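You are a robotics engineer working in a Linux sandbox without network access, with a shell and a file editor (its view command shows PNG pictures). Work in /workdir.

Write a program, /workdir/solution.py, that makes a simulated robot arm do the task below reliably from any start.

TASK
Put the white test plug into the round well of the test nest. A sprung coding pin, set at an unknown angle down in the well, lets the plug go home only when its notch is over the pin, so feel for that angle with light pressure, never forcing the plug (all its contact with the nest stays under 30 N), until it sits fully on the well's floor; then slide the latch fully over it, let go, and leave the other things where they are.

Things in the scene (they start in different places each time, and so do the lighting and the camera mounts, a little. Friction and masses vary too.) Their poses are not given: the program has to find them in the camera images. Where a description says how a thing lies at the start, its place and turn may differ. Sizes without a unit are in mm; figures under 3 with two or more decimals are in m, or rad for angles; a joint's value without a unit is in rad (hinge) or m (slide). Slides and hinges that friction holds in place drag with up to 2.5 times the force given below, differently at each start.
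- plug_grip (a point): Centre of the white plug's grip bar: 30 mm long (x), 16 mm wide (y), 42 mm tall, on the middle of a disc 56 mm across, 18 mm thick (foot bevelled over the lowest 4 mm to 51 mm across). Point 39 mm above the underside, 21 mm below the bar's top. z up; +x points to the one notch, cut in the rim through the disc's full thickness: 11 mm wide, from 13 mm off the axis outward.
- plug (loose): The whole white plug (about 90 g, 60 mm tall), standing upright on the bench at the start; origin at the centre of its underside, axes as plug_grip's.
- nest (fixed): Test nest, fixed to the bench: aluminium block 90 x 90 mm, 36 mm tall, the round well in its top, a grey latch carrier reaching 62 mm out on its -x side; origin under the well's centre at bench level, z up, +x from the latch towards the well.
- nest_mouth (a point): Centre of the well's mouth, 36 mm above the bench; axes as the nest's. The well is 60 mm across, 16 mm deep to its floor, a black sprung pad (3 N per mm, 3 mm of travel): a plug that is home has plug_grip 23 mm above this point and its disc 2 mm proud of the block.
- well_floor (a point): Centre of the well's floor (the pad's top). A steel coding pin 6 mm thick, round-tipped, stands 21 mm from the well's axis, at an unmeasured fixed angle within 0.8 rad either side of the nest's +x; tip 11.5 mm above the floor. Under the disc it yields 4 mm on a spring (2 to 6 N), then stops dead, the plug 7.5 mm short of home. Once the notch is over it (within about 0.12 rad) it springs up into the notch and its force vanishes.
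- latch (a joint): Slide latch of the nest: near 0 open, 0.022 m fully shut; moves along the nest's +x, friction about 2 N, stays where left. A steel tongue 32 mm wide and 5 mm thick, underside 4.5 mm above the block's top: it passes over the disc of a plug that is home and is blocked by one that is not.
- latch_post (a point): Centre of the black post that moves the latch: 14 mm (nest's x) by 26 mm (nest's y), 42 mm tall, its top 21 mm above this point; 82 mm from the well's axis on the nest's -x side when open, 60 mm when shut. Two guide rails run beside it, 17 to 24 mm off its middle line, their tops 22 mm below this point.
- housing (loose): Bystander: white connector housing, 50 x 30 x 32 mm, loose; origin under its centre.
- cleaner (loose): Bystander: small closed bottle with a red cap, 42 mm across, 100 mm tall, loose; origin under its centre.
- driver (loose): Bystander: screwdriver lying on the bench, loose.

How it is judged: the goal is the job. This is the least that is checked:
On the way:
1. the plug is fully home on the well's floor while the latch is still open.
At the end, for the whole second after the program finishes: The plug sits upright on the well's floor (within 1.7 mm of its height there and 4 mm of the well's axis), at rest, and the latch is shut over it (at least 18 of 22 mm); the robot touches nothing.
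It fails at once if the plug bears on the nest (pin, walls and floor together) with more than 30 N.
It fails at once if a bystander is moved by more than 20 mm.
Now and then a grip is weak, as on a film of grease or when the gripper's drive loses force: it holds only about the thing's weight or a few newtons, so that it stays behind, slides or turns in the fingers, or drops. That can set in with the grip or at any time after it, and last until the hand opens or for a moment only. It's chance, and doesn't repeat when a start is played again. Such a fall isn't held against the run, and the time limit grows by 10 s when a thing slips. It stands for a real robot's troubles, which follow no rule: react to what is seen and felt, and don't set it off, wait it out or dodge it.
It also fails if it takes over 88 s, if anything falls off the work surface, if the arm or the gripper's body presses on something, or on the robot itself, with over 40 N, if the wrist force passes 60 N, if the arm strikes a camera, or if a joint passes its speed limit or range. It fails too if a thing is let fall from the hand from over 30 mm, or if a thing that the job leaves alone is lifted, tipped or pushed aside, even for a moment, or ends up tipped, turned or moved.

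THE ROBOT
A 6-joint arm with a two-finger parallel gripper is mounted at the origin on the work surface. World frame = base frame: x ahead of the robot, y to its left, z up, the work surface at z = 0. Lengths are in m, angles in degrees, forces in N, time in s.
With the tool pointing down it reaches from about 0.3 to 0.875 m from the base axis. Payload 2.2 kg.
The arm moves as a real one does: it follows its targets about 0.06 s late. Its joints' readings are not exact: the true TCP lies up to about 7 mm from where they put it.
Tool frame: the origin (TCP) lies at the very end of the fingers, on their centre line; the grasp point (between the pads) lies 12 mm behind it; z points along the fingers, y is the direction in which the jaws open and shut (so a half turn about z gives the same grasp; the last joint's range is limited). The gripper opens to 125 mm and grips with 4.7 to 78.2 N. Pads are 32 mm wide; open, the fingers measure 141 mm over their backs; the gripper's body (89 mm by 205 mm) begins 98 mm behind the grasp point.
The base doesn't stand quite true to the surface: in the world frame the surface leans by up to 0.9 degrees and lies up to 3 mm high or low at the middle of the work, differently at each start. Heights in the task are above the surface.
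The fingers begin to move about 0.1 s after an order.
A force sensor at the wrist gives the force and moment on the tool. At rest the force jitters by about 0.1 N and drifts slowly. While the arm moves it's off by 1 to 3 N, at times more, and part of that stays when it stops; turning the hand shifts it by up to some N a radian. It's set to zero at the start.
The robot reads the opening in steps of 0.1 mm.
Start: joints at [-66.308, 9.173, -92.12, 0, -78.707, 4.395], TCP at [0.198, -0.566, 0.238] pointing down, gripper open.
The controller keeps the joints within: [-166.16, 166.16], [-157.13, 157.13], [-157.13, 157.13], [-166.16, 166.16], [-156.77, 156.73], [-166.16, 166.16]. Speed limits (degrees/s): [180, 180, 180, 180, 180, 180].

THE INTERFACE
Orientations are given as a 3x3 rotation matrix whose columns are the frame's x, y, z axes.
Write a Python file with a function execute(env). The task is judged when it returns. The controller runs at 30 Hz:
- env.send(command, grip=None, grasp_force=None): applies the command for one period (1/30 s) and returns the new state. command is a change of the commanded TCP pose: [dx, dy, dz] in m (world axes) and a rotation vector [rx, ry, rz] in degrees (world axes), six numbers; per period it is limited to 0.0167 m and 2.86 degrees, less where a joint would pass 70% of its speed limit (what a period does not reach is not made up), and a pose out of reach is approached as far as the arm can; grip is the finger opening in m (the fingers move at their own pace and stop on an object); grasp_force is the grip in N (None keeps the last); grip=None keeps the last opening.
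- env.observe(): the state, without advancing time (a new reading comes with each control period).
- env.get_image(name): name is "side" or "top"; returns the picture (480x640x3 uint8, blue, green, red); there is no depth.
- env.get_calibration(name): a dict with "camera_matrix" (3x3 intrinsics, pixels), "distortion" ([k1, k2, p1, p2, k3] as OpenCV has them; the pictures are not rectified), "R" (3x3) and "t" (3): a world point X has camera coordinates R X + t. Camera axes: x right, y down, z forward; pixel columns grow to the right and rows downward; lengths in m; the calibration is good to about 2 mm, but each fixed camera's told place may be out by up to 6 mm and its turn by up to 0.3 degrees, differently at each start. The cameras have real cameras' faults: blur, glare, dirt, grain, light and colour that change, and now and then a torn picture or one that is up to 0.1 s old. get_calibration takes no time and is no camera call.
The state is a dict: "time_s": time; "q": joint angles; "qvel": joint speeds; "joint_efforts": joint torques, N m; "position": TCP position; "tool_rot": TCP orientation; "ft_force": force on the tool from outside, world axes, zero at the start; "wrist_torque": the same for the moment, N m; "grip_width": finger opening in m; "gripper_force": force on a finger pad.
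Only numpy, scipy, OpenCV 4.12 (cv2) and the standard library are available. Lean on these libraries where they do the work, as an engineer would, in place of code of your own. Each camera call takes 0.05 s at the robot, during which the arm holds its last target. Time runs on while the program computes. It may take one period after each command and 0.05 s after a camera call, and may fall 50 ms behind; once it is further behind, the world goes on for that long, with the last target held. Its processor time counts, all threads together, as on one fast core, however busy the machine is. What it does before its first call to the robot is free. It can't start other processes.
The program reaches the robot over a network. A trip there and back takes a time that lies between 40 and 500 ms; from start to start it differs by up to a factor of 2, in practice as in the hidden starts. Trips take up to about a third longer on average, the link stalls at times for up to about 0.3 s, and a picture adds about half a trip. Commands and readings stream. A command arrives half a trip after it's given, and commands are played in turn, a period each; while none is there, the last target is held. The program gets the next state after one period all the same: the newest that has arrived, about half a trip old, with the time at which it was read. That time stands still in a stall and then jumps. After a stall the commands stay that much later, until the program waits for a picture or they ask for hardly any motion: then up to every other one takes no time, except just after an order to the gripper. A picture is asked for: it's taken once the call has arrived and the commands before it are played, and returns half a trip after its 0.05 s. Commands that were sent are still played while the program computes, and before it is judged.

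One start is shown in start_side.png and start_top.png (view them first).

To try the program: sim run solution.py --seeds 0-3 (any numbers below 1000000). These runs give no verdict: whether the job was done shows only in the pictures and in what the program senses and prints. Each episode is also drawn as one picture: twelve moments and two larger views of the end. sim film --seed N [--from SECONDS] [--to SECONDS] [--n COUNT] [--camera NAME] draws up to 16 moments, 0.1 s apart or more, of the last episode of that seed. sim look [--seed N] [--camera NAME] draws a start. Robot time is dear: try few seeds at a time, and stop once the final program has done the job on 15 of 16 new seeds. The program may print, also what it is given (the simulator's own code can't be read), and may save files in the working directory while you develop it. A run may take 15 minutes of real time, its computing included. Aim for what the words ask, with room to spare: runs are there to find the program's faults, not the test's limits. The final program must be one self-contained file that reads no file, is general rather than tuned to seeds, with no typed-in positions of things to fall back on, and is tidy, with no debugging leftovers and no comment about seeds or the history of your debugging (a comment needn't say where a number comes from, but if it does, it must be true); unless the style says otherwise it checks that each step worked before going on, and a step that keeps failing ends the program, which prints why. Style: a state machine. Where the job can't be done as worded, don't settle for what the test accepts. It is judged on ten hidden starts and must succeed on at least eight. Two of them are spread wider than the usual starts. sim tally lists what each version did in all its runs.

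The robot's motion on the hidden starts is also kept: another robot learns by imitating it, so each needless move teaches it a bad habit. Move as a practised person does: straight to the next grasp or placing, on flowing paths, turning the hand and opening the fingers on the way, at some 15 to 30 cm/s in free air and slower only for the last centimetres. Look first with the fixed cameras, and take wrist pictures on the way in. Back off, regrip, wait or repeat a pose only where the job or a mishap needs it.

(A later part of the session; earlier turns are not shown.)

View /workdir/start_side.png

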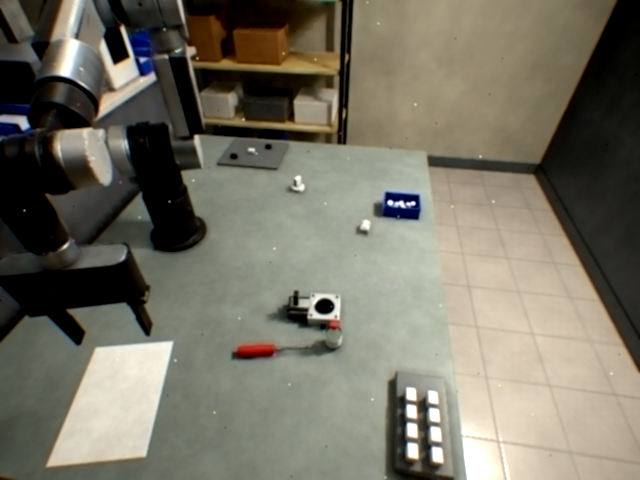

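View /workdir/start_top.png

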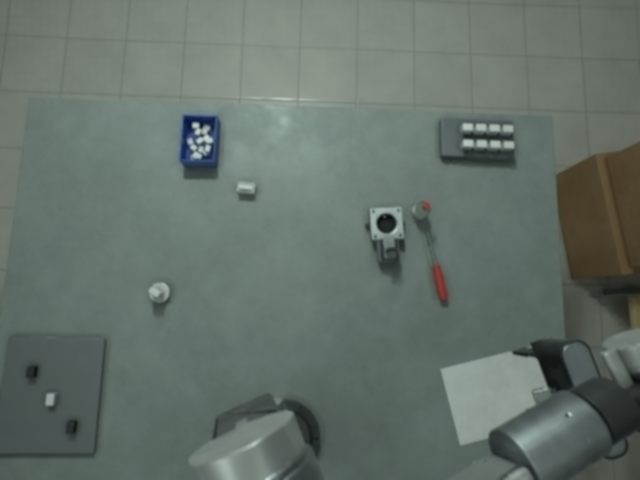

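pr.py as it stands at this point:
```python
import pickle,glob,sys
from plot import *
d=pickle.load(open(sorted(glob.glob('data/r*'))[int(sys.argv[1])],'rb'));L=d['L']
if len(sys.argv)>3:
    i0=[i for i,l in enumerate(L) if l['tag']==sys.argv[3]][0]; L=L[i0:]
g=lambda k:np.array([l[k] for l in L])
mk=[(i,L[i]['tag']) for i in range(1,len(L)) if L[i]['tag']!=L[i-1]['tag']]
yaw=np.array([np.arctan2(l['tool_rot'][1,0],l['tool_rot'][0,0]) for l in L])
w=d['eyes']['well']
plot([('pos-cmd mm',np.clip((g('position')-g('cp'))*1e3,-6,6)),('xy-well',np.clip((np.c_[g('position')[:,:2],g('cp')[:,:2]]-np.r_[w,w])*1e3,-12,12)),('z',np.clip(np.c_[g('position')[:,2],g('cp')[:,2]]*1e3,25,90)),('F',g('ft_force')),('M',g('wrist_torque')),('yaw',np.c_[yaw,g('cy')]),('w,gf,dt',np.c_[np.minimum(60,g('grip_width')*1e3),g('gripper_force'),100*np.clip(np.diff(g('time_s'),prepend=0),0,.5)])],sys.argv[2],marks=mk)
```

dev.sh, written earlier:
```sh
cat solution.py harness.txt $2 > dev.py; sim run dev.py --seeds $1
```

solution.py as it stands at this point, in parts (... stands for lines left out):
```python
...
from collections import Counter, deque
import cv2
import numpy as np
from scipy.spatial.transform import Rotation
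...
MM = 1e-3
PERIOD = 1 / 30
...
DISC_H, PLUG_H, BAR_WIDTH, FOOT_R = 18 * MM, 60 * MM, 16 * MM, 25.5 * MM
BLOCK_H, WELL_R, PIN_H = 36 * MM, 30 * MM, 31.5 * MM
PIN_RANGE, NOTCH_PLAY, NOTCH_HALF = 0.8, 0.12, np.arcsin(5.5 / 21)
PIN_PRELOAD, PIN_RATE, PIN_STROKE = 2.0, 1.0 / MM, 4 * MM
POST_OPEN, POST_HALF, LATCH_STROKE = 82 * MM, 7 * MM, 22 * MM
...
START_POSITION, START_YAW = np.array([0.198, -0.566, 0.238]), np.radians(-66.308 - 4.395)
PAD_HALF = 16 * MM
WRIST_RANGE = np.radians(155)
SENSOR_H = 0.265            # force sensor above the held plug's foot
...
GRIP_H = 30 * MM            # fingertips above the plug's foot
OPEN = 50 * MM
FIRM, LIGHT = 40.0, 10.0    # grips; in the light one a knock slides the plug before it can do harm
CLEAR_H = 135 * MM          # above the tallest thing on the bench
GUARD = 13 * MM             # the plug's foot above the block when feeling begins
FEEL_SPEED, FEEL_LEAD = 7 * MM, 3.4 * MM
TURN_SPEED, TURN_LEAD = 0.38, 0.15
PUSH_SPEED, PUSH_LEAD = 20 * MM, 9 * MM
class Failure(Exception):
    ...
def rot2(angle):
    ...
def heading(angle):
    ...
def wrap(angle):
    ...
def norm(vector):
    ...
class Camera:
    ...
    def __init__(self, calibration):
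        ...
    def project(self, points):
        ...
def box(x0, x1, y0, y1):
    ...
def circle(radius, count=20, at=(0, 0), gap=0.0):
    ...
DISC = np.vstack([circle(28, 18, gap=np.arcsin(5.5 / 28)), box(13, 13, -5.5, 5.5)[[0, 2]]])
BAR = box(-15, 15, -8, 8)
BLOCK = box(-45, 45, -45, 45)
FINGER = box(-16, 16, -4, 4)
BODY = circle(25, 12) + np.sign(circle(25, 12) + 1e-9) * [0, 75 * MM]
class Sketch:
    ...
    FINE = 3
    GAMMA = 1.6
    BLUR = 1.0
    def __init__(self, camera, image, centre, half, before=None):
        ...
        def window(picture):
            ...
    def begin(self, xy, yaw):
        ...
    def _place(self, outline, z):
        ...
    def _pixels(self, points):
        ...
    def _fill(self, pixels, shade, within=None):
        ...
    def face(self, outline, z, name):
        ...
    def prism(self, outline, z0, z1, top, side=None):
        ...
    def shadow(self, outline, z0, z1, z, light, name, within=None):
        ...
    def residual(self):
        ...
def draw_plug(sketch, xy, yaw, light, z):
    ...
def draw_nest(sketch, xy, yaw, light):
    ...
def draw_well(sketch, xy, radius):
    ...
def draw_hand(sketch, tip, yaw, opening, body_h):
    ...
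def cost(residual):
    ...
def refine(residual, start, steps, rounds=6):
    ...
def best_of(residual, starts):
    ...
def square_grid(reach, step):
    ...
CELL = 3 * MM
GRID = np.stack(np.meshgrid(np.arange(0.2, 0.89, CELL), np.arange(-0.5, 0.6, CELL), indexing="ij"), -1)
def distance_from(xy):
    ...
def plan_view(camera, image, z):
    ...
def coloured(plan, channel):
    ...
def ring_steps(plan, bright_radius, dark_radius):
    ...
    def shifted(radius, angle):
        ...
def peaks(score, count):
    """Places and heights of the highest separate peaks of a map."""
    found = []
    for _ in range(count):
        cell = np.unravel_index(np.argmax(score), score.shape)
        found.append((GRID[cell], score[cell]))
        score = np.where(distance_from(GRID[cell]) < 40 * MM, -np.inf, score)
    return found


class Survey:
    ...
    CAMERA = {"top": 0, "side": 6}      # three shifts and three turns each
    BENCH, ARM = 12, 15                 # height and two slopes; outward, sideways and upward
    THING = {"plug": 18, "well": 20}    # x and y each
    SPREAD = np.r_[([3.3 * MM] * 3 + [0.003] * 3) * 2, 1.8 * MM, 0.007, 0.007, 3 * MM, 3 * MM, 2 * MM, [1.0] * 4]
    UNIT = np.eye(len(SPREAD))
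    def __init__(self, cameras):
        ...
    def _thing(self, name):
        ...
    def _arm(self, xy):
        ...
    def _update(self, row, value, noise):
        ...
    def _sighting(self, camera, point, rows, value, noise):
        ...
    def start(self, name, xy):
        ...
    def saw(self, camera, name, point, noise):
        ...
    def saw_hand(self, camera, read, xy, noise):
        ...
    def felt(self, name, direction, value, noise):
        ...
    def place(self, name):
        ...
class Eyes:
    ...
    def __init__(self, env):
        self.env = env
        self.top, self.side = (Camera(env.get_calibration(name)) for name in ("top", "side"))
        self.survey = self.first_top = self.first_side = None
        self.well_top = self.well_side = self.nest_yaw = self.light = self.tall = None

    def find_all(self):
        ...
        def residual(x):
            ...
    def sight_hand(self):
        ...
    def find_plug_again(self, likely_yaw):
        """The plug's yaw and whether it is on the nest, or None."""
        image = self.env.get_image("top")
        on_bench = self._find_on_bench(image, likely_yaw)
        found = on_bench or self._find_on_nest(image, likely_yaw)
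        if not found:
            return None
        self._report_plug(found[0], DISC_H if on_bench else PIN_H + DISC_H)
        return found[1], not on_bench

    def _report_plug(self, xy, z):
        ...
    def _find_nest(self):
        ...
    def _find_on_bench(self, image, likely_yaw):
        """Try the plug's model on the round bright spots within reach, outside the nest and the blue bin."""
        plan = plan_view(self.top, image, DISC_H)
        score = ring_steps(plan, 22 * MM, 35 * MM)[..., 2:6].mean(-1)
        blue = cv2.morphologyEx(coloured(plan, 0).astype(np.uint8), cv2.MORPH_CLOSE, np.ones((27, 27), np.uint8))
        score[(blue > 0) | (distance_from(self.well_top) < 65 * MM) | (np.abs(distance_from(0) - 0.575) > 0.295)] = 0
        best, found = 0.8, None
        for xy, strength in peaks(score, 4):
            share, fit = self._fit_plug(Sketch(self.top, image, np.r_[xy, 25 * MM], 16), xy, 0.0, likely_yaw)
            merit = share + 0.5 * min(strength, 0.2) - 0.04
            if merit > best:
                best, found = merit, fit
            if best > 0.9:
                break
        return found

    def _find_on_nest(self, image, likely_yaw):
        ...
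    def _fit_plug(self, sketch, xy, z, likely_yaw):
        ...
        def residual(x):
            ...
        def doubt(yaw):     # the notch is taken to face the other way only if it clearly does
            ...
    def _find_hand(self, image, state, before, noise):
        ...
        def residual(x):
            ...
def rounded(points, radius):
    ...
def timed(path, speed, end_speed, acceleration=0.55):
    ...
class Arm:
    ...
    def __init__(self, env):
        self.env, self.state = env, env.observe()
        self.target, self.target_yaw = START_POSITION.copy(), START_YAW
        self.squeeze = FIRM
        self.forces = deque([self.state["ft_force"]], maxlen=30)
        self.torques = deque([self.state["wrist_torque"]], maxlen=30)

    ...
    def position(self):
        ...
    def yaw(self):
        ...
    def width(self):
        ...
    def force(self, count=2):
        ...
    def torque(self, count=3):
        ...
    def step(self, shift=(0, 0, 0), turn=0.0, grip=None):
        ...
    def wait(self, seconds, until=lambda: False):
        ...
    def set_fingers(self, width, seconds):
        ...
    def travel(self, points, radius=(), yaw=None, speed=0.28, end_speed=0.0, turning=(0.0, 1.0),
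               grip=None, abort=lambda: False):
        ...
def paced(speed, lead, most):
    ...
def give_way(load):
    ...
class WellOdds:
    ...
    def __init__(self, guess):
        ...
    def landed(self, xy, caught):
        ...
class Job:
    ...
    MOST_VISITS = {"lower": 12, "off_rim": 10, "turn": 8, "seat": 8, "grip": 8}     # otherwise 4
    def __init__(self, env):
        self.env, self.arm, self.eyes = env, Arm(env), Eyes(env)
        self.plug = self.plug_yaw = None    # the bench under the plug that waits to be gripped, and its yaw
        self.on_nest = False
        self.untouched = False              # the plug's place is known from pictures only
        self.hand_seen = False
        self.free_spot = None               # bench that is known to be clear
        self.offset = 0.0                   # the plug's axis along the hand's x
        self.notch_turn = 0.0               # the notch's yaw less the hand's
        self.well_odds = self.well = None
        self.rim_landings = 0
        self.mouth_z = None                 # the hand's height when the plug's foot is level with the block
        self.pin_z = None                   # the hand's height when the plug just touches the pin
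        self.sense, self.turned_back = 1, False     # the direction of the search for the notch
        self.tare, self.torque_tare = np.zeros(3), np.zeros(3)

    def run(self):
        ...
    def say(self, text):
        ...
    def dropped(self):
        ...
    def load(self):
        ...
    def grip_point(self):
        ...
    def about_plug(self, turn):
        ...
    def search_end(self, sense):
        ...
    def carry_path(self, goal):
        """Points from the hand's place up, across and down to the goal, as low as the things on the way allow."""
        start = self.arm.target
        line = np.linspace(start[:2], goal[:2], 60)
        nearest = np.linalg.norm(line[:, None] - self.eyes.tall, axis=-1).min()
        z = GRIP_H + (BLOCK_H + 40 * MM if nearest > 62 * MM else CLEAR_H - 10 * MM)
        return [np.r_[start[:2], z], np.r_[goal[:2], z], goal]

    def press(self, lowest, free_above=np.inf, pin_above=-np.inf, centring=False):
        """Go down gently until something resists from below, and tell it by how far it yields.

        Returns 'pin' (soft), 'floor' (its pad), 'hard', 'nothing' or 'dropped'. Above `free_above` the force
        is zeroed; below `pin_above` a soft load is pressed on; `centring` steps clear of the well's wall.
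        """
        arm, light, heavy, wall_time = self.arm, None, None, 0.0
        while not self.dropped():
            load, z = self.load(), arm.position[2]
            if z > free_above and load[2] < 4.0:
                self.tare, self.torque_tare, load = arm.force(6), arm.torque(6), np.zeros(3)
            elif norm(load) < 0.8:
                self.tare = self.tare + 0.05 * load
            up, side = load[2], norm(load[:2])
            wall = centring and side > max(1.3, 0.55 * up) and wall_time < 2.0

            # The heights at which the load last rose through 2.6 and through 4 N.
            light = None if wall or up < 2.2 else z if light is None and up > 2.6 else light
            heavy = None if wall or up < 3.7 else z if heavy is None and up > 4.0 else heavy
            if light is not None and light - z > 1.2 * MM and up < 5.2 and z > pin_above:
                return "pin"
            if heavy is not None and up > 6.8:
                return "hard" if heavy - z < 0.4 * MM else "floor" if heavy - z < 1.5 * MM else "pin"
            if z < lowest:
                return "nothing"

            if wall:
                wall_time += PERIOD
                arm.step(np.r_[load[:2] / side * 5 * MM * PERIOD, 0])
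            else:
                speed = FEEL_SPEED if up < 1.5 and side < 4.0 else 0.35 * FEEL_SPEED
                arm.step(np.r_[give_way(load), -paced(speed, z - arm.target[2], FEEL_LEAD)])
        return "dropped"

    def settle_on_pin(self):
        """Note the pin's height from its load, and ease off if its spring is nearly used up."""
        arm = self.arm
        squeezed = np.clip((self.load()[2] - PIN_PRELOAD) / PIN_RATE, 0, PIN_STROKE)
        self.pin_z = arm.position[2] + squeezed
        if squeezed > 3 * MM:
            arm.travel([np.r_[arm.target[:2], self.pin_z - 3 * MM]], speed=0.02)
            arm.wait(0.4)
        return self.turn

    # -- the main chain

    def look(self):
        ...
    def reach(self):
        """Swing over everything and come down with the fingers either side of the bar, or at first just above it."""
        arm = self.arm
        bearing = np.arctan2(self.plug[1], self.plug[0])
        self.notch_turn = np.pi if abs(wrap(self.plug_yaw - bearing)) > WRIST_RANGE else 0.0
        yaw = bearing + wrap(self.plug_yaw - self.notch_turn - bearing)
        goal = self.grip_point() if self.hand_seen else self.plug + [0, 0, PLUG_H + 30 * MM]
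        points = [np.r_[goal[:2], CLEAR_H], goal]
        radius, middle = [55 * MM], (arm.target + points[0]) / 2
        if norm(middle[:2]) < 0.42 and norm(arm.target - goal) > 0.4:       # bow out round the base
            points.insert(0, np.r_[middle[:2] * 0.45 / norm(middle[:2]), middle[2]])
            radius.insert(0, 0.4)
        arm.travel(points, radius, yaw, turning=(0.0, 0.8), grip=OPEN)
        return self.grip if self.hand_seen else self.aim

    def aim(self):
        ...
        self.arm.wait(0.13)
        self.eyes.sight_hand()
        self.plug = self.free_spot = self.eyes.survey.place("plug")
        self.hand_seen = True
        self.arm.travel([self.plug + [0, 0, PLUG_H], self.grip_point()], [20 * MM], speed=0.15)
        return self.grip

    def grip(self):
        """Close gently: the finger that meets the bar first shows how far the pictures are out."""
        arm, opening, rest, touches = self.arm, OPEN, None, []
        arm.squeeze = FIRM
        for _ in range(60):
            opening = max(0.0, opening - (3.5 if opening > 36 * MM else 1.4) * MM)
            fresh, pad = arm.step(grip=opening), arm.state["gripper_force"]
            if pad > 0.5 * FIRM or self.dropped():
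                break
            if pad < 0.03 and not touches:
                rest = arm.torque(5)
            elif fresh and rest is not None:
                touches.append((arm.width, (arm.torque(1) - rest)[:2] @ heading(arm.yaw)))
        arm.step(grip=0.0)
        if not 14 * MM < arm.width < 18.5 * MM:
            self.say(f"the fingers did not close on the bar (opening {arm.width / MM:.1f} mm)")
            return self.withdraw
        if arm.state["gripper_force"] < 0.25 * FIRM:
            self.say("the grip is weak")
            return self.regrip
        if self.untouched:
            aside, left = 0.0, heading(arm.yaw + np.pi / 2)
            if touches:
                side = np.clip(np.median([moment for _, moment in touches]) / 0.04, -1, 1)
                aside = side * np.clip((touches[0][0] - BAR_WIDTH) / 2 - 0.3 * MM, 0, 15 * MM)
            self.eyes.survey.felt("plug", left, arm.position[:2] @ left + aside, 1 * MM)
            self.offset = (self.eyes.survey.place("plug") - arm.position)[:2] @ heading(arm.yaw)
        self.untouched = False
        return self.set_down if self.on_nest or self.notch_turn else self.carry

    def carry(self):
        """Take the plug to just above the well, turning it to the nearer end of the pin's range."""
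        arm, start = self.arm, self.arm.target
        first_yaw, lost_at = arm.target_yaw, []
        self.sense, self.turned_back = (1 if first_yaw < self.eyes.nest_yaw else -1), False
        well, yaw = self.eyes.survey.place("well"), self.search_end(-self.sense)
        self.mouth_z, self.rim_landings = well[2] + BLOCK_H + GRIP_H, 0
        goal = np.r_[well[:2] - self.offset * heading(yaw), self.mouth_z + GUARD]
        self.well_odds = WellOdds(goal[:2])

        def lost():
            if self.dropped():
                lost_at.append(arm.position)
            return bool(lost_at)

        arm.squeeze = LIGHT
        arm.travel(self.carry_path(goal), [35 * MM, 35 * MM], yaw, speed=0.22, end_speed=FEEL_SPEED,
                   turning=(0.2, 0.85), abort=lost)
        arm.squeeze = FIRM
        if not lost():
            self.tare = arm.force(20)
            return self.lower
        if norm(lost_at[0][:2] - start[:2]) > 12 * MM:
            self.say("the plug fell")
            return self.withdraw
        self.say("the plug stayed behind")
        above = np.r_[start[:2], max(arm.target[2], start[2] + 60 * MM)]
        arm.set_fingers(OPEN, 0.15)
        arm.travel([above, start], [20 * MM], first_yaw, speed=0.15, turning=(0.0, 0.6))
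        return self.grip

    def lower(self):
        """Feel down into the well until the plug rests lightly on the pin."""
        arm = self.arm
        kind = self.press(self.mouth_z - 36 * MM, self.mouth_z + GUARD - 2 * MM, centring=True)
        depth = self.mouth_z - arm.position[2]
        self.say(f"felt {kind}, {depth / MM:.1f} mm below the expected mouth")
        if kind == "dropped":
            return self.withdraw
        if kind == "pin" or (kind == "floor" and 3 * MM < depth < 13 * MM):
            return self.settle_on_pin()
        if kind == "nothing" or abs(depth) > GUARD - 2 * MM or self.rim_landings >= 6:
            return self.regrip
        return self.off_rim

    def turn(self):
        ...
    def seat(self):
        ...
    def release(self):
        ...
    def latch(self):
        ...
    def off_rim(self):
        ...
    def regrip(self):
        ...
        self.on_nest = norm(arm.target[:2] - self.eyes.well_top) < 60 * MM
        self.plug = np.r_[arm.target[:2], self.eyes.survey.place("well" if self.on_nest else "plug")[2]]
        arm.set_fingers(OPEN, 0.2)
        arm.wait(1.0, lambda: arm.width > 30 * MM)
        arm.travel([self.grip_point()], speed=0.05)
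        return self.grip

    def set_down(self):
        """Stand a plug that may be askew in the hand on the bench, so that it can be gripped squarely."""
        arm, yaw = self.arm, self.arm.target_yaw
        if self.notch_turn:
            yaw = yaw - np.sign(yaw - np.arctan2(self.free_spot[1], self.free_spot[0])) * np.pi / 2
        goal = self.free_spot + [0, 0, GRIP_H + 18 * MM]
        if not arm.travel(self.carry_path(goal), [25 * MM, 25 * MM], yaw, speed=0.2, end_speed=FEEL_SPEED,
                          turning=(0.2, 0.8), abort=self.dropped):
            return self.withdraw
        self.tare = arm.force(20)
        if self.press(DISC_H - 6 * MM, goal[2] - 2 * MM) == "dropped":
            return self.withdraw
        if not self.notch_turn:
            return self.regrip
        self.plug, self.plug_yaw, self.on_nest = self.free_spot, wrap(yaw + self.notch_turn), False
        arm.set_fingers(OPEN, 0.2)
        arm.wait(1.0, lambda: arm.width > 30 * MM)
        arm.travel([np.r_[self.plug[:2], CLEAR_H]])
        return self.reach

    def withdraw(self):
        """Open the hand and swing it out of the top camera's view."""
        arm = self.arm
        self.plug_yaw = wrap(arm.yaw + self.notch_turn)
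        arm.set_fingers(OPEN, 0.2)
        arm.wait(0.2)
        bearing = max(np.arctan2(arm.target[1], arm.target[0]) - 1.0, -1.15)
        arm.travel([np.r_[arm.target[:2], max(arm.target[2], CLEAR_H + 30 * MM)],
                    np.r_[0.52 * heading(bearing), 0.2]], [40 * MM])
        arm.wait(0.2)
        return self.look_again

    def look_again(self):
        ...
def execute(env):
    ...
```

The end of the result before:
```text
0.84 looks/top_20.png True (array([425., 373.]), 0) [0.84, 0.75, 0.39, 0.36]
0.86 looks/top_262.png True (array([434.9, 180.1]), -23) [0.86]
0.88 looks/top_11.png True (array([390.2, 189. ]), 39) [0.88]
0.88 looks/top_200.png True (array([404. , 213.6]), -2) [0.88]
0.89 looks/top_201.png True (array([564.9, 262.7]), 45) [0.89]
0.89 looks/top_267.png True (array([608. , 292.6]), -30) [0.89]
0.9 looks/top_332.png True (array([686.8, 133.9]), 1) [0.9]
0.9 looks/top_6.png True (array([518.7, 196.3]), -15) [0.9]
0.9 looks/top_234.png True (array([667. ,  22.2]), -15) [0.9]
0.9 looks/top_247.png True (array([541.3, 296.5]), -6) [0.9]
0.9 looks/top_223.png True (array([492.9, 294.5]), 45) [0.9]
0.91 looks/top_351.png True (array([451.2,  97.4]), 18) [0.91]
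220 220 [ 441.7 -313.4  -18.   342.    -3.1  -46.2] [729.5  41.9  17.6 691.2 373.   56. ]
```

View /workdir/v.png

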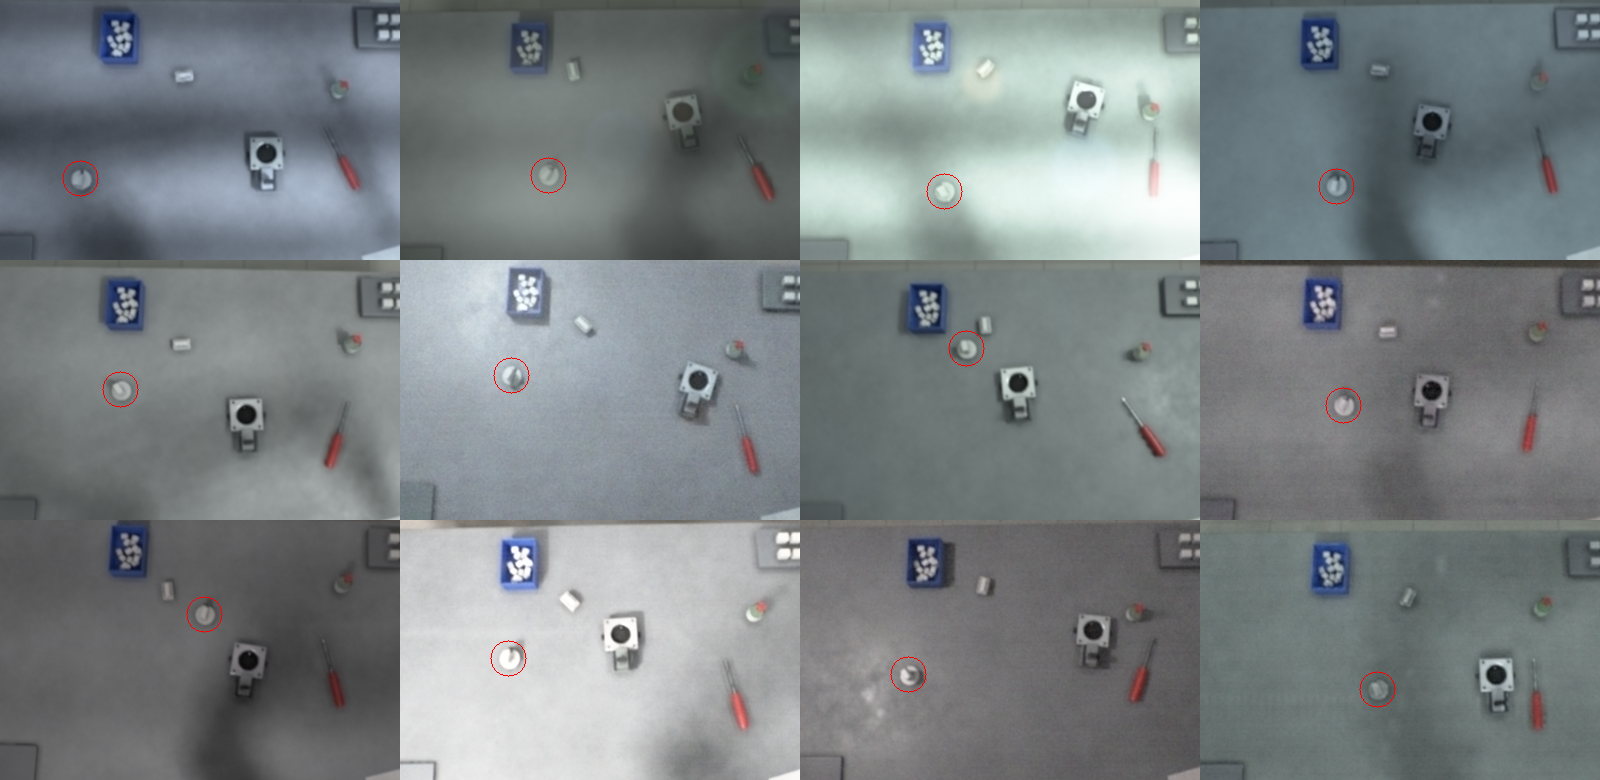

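```bash
cd /workdir; python - <<'E'
exec(open('ed.py').read())
rep('''        best, found = 0.8, None
        for xy, strength in peaks(score, 4):
''','''        best, found = 0.8, None
        for xy, strength in peaks(score - self.clutter, 4):
            if strength < 0.025:
                break
''')
rep('''                break
        return found
''','''                break
        if found and image is self.first_top:       # whatever else looks round now is not the plug later either
            self.clutter = cv2.dilate(np.maximum(score, 0), np.ones((5, 5), np.uint8)) * (distance_from(found[0]) > 45 * MM)
        return found
''')
rep("self.light = self.tall = None\n","self.light = self.tall = None\n        self.clutter = 0.0\n")
save()
E
mk(){ cat > $1 <<E

def _inject(s,c,g,f):
    m=s.mem
    if s.tag=='$2' and 'n' not in m:
        m['k']=m.get('k',0)+1
        if m['k']>=$3: m['n']=0; print('<<inject>>')
    if 'n' in m and not m.get('over'):
        m['n']+=1
        if g is not None and g>0.018: m['over']=True
        elif m['n']<=$4: g=$5
        else: m['over']=True; g=0.0
    return c,g,f
E
}
mk iA.txt carry 38 5 0.019; mk iB.txt lower 25 6 0.019; mk iC.txt turn 15 9999 0.0165; mk iD.txt carry 30 1 0.0175
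sh dev.sh 100 iA.txt; sh dev.sh 103 iB.txt; sh dev.sh 102 iC.txt; sh dev.sh 107 iD.txt
```

```text
seed 100: ran (36.98 s, 0.47 s of it while the program computed)
  peaks (forces smoothed over 0.04 s; joint_speed as a share of its limit): {'wrist_N': 16.49, 'joint_speed': 0.44}
    [look 0.0] [reach 0.0] [aim 4.7] [grip 6.0] [carry 7.0] <<inject>>
      9.0 s  the plug fell
    [withdraw 9.0] [look_again 12.3] [reach 12.3] [grip 15.9] [carry 16.9] [lower 19.0]  22.8 s  felt pin, 7.5 mm below the expected mouth
    [turn 22.8]  27.9 s  the notch is at 0.85 rad
    [seat 28.0]  29.9 s  felt floor, 13.0 mm below the pin's tip
    [release 29.9] [latch 32.2]  34.6 s  the latch slid 20.3 mm and stopped -0.8 mm past its expected end
     35.5 s  done: the plug is home and the latch is shut
    offset -0.8 well err [ 0.4 -0.2]
seed 103: ran (42.51 s, 0.83 s of it while the program computed)
  peaks (forces smoothed over 0.04 s; joint_speed as a share of its limit): {'wrist_N': 16.04, 'joint_speed': 0.32}
    [look 0.0] [reach 0.0] [aim 4.9] [grip 6.0] [carry 7.0] [lower 9.8] <<inject>>
     11.6 s  felt pin, -5.0 mm below the expected mouth
    [turn 11.6]  15.6 s  the notch is at 0.44 rad
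    [seat 15.7]  17.2 s  felt floor, 8.2 mm below the pin's tip
    [regrip 17.2] [grip 17.6] [set_down 18.8] [regrip 23.8] [grip 24.4] [carry 25.3] [lower 28.2]  32.6 s  felt pin, 5.0 mm below the expected mouth
    [turn 32.6]  33.8 s  the notch is at 0.63 rad
    [seat 33.9]  35.9 s  felt floor, 13.4 mm below the pin's tip
    [release 35.9] [latch 37.8]  40.1 s  the latch slid 21.7 mm and stopped 1.2 mm past its expected end
     41.0 s  done: the plug is home and the latch is shut
    offset 0.3 well err [ 3.1 -4.8]
seed 102: ran (27.09 s, 0.35 s of it while the program computed)
  peaks (forces smoothed over 0.04 s; joint_speed as a share of its limit): {'wrist_N': 15.66, 'joint_speed': 0.26}
    [look 0.0] [reach 0.0] [aim 4.5] [grip 5.6] [carry 6.6] [lower 8.5]  12.1 s  felt pin, 7.6 mm below the expected mouth
    [turn 12.1] <<inject>>
     15.7 s  the notch is at 0.29 rad
    [seat 15.8]  20.6 s  felt floor, 28.6 mm below the pin's tip
    [release 20.6] [latch 22.6]  24.8 s  the latch slid 20.7 mm and stopped -1.3 mm past its expected end
     25.6 s  done: the plug is home and the latch is shut
    offset -2.1 well err [ 0.2 -0.6]
seed 107: ran (38.48 s, 0.5 s of it while the program computed)
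  peaks (forces smoothed over 0.04 s; joint_speed as a share of its limit): {'wrist_N': 14.84, 'joint_speed': 0.42}
    [look 0.0] [reach 0.0] [aim 4.5] [grip 5.6] [carry 6.5] <<inject>>
    [lower 9.1]  10.3 s  felt hard, -9.2 mm below the expected mouth
    [off_rim 10.3]  10.4 s  shifting the plug by [-5.  0.] mm
    [lower 10.8]  12.0 s  felt hard, -8.9 mm below the expected mouth
    [off_rim 12.0]  12.1 s  shifting the plug by [-3.  -4.5] mm
    [lower 12.5]  14.9 s  felt hard, -9.0 mm below the expected mouth
    [off_rim 14.9]  15.1 s  shifting the plug by [-5.6 -1. ] mm
    [lower 15.4]  22.9 s  felt hard, -8.4 mm below the expected mouth
    [off_rim 22.9]  23.0 s  shifting the plug by [ 1. -4.] mm
    [lower 23.4]  25.0 s  felt pin, -8.9 mm below the expected mouth
    [turn 25.0]  27.3 s  the notch is at 0.17 rad
    [seat 27.4]  31.6 s  felt floor, 11.4 mm below the pin's tip
    [release 31.6] [latch 33.5]  36.2 s  the latch slid 21.7 mm and stopped 3.8 mm past its expected end
     37.0 s  done: the plug is home and the latch is shut
    offset 0.0 well err [-2.5 -2.1]
```

```bash
cd /workdir; python pr.py -1 v0.png carry; python pr.py -3 v1.png lower; ls -t pics | head -4; cat > ends.py <<'E'
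import cv2,numpy as np,sys,glob,os
fs=sorted(glob.glob('pics/film_*'),key=os.path.getmtime)[-int(sys.argv[1]):]
T=[]
for f in fs:
    im=cv2.imread(f)[675:,600:]
    t=cv2.resize(im[200:330,220:380],None,fx=2.5,fy=2.5,interpolation=cv2.INTER_CUBIC)
    cv2.putText(t,f[10:],(3,15),0,.5,(0,0,255)); T.append(t)
T+=[T[0]*0]*(-len(T)%4)
cv2.imwrite('v.png',np.vstack([np.hstack(T[i:i+4]) for i in range(0,len(T),4)]))
E
python ends.py 12
```

View /workdir/v0.png

View /workdir/v.png

```text
film_36_107.png
film_35_102.png
film_34_103.png
film_33_100.png
```

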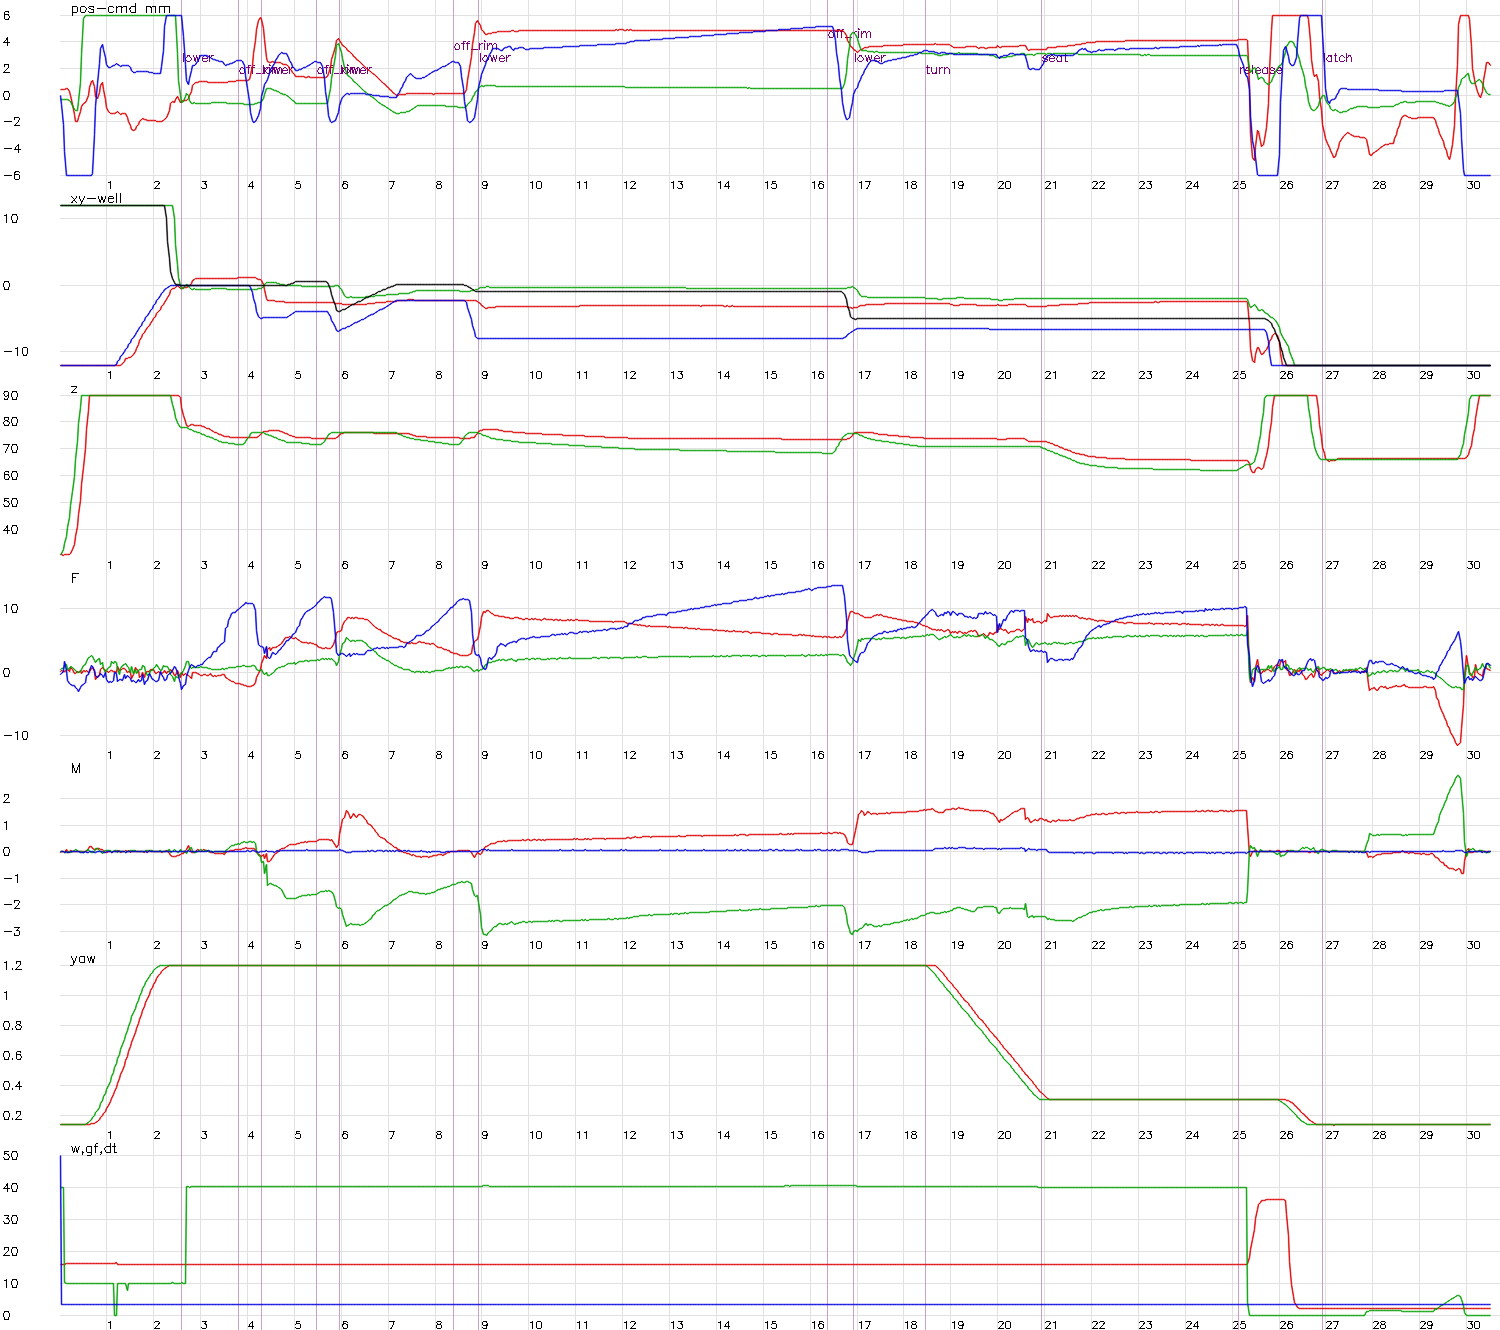

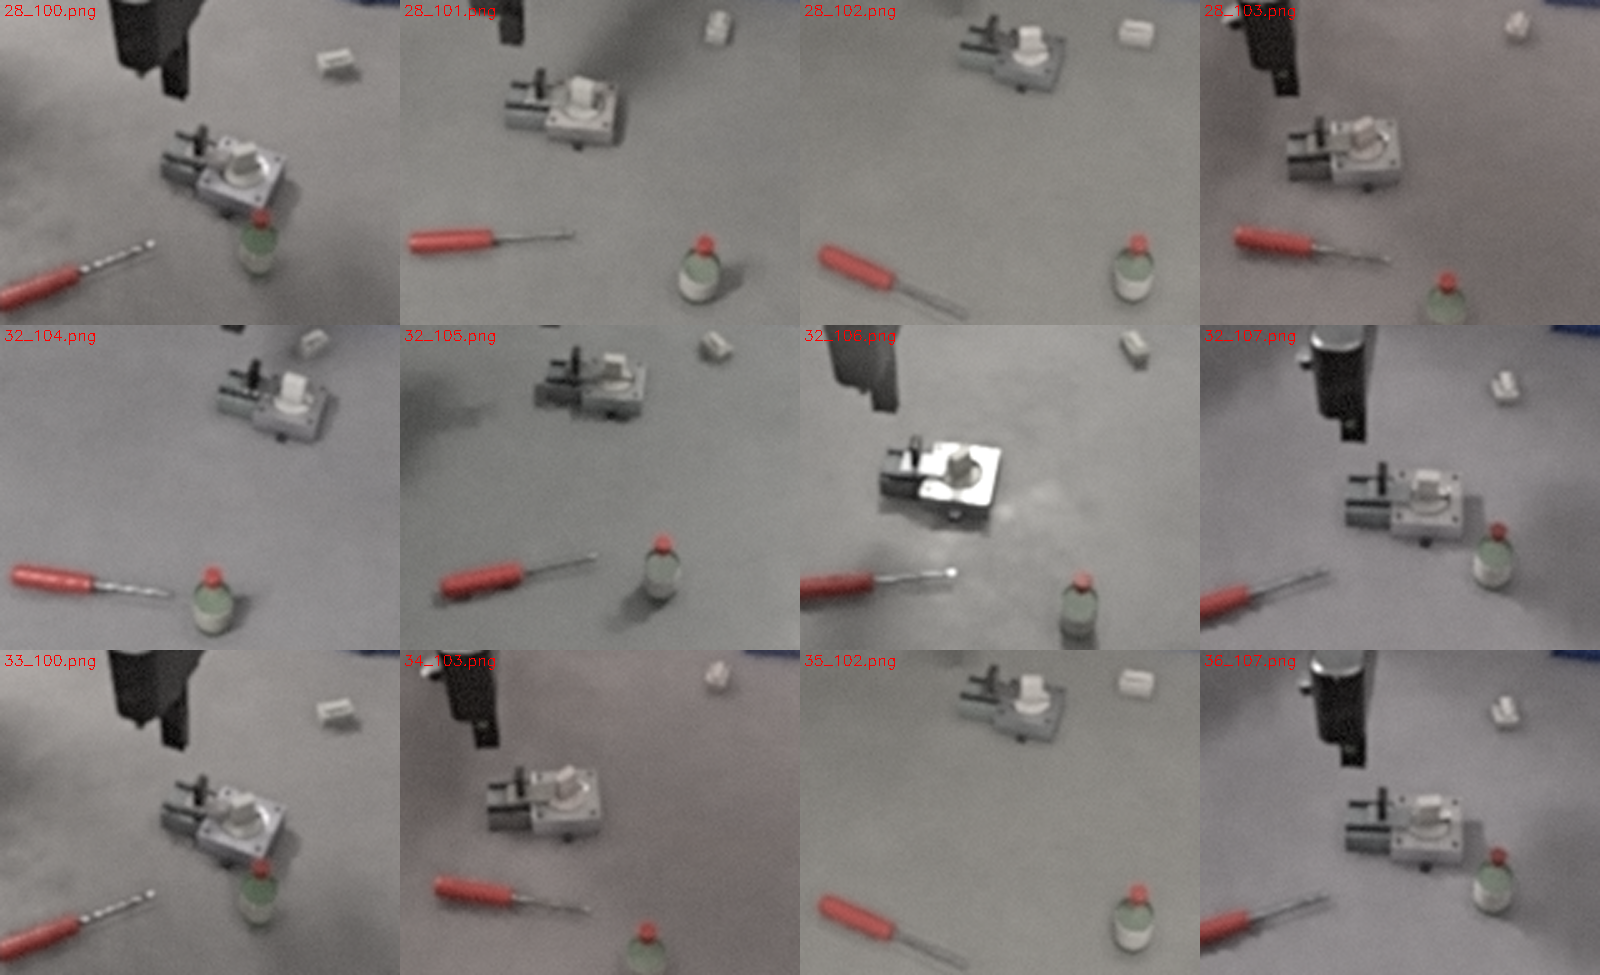

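```bash
cd /workdir; python - <<'E'
exec(open('ed.py').read())
cut("    def press(self","    def settle_on_pin",'''    def press(self, lowest, free_above=np.inf, pin_above=-np.inf, centring=False):
        """Go down gently until something resists from below, and tell what it is by how far it yields.

        Returns 'pin', 'floor', 'hard', 'nothing' or 'dropped'. Above `free_above` the force is zeroed;
        below `pin_above` a soft load is pressed on; `centring` steps clear of the well's wall.
        """
        arm, first_tare, wall_time = self.arm, self.tare, 0.0
        rose_at = dict.fromkeys((1.4, 2.6, 4.0))        # the heights where the load last rose through these
        while not self.dropped():
            z = arm.position[2]
            if z > free_above:
                self.tare, self.torque_tare = first_tare + np.clip(arm.force(6) - first_tare, -1.5, 1.5), arm.torque(6)
            elif norm(self.load()) < 0.8:
                self.tare = self.tare + 0.05 * self.load()
            load = self.load()
            up, side = load[2], norm(load[:2])
            wall = centring and z < free_above and side > max(1.3, 0.55 * up) and wall_time < 2.0

            for level, height in rose_at.items():
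                if wall or up < level - 0.4:
                    rose_at[level] = None
                elif height is None and up > level:
                    rose_at[level] = z
            give = {level: 0.0 if height is None else height - z for level, height in rose_at.items()}
            if up < 5.2 and give[2.6] > 1.2 * MM and z > pin_above:
                return "pin"
            if up > 6.8 and not wall:
                if give[4.0] > 1.5 * MM or (give[1.4] > 2.5 * MM and z > pin_above):
                    return "pin"
                return "floor" if give[4.0] > 0.4 * MM else "hard"
            if z < lowest:
                return "nothing"

            if wall:
                wall_time += PERIOD
                arm.step(np.r_[load[:2] / side * 5 * MM * PERIOD, 0])
            else:
                speed = FEEL_SPEED if up < 1.5 and side < 4.0 else 0.35 * FEEL_SPEED
                arm.step(np.r_[give_way(load), -paced(speed, z - arm.target[2], FEEL_LEAD)])
        return "dropped"

''')
rep('''        kind = self.press(self.mouth_z - 36 * MM, self.mouth_z + GUARD - 2 * MM, centring=True)
''','''        arm.squeeze = FIRM
        free_above = np.inf if self.rim_landings else self.mouth_z + GUARD - 2 * MM
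        kind = self.press(self.mouth_z - 36 * MM, free_above, centring=True)
''')
rep('''        arm.squeeze = LIGHT
        arm.travel(self.carry_path''','''        arm.travel(self.carry_path''')
rep('''        arm.squeeze = FIRM
        if not lost():''','''        if not lost():''')
cut("    def grip(self):","    def carry(self):",'''    def grip(self):
        """Close gently: the finger that meets the bar first shows how far the pictures are out."""
        arm, opening, rest, touches = self.arm, OPEN, None, []
        arm.squeeze = LIGHT
        for _ in range(50):
            opening = max(0.0, opening - (3.5 if opening > 36 * MM else 1.4) * MM)
            fresh, pad = arm.step(grip=opening), arm.state["gripper_force"]
            if (pad > 0.6 * LIGHT and arm.width < BAR_WIDTH + 2.5 * MM) or self.dropped():
                break
            if pad < 0.03 and not touches:
                rest = arm.torque(5)
            elif fresh and rest is not None:
                touches.append((arm.width, (arm.torque(1) - rest)[:2] @ heading(arm.yaw)))
        arm.step(grip=0.0)
        if abs(arm.width - BAR_WIDTH) > 2.5 * MM:
            self.say(f"the fingers did not close on the bar (opening {arm.width / MM:.1f} mm)")
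            return self.withdraw
        if self.untouched:
            aside, left = 0.0, heading(arm.yaw + np.pi / 2)
            if touches:
                side = np.clip(np.median([moment for _, moment in touches[:8]]) / 0.04, -1, 1)
                aside = side * np.clip((touches[0][0] - BAR_WIDTH) / 2 - 0.3 * MM, 0, 15 * MM)
            self.eyes.survey.felt("plug", left, arm.position[:2] @ left + aside, 1 * MM)
            self.offset = (self.eyes.survey.place("plug") - arm.position)[:2] @ heading(arm.yaw)
            self.untouched = False
        if arm.state["gripper_force"] < 0.5 * LIGHT:
            self.say("the grip is weak")
            return self.regrip
        return self.set_down if self.on_nest else self.carry

''')
rep("        self.squeeze = FIRM\n","        self.squeeze = LIGHT\n")
rep("        self.notch_turn = 0.0               # the notch's yaw less the hand's\n","")
rep('''        self.notch_turn = np.pi if abs(wrap(self.plug_yaw - bearing)) > WRIST_RANGE else 0.0
        yaw = bearing + wrap(self.plug_yaw - self.notch_turn - bearing)
''','''        yaw = bearing + np.clip(wrap(self.plug_yaw - bearing), -WRIST_RANGE, WRIST_RANGE)
''')
cut("    def set_down(self):","    def withdraw",'''    def set_down(self):
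        """Stand a plug that may be askew in the hand on the bench, so that it can be gripped squarely."""
        arm, goal = self.arm, self.free_spot + [0, 0, GRIP_H + 18 * MM]
        arm.squeeze = FIRM
        if arm.travel(self.carry_path(goal), [25 * MM, 25 * MM], speed=0.2, end_speed=FEEL_SPEED, abort=self.dropped):
            self.tare = arm.force(20)
            if self.press(DISC_H - 8 * MM, goal[2] - 2 * MM) != "dropped":
                return self.regrip
        return self.withdraw

''')
rep("wrap(arm.yaw + self.notch_turn)","arm.yaw")
save()
E
mk(){ cat > $1 <<E

def _inject(s,c,g,f):
    m=s.mem
    if s.tag=='$2' and 'n' not in m:
        m['k']=m.get('k',0)+1
        if $3: m['n']=0; print('<<inject>>')
    if 'n' in m and not m.get('over'):
        m['n']+=1
        if g is not None and g>0.018: m['over']=True
        elif m['n']<=$4: g=$5
        else: m['over']=True; g=0.0
    return c,g,f
E
}
mk iE.txt carry "norm(s.job.arm.target[:2]-s.job.eyes.well_top)<0.035" 7 0.019
mk iF.txt carry "norm(s.job.arm.target[:2]-s.job.eyes.well_top)<0.065" 7 0.019
mk iG.txt lower "m['k']>10" 9999 0.0165
sh dev.sh 107 iD.txt; sh dev.sh 101 iE.txt; sh dev.sh 106 iF.txt; sh dev.sh 105 iG.txt; python ends.py 4
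```

View /workdir/v.png

```text
seed 107: ran (21.81 s, 0.3 s of it while the program computed)
  peaks (forces smoothed over 0.04 s; joint_speed as a share of its limit): {'wrist_N': 13.5, 'joint_speed': 0.42}
    [look 0.0] [reach 0.0] [aim 4.3] [grip 5.4] [carry 6.3] <<inject>>
    [lower 8.9]  10.4 s  felt pin, -7.2 mm below the expected mouth
    [turn 10.4]  13.2 s  the notch is at 0.01 rad
    [seat 13.3]  15.2 s  felt floor, 13.1 mm below the pin's tip
    [release 15.2] [latch 17.1]  19.5 s  the latch slid 21.8 mm and stopped 0.7 mm past its expected end
     20.4 s  done: the plug is home and the latch is shut
    offset 0.1 well err [ 0.4 -0.4]
seed 101: ran (40.83 s, 2.53 s of it while the program computed)
  peaks (forces smoothed over 0.04 s; joint_speed as a share of its limit): {'wrist_N': 28.33, 'joint_speed': 0.26}
    [look 0.0] [reach 0.0] [aim 4.9] [grip 6.2] [carry 7.1] <<inject>>
    [lower 9.9]  10.1 s  felt dropped, -15.2 mm below the expected mouth
    [withdraw 10.1] [look_again 13.3] [reach 13.3] [grip 16.6]  18.3 s  the fingers did not close on the bar (opening 29.5 mm)
    [withdraw 18.3] [look_again 21.5] [reach 21.5] [grip 24.7] [set_down 25.6] [regrip 31.4] [grip 32.1]  33.8 s  the fingers did not close on the bar (opening 24.5 mm)
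    [withdraw 33.8] [look_again 37.5]  37.5 s  no upright plug in the picture
    [look_again 37.5]  37.5 s  no upright plug in the picture
    Stopped the step 'look_again' keeps failing
seed 106: ran (41.9 s, 1.52 s of it while the program computed)
  peaks (forces smoothed over 0.04 s; joint_speed as a share of its limit): {'wrist_N': 32.94, 'joint_speed': 0.44}
    [look 0.0] [reach 0.0] [aim 4.6] [grip 6.0] [carry 7.0]   8.4 s  the plug fell
    [withdraw 8.4] [look_again 11.6] [reach 11.6] [grip 14.9] [carry 16.1] <<inject>>
    [lower 18.0]  18.2 s  felt dropped, -29.1 mm below the expected mouth
    [withdraw 18.2] [look_again 21.1] [reach 21.1] [grip 24.0]  25.7 s  the fingers did not close on the bar (opening 27.9 mm)
    [withdraw 25.7] [look_again 28.6] [reach 28.6] [grip 35.1] [set_down 36.1] [withdraw 36.9] [look_again 39.8] Stopped the step 'reach' keeps failing
seed 105: ran (24.49 s, 0.55 s of it while the program computed)
  peaks (forces smoothed over 0.04 s; joint_speed as a share of its limit): {'wrist_N': 15.77, 'joint_speed': 0.27}
    [look 0.0] [reach 0.0] [aim 4.6] [grip 5.7] [carry 6.6] [lower 8.3] <<inject>>
     13.6 s  felt pin, 19.4 mm below the expected mouth
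    [turn 13.6]  15.6 s  the notch is at -0.31 rad
    [seat 15.7]  17.9 s  felt floor, 14.1 mm below the pin's tip
    [release 17.9] [latch 19.9]  22.2 s  the latch slid 21.4 mm and stopped -0.7 mm past its expected end
     23.0 s  done: the plug is home and the latch is shut
    offset 0.1 well err [ 0.3 -0.3]
```

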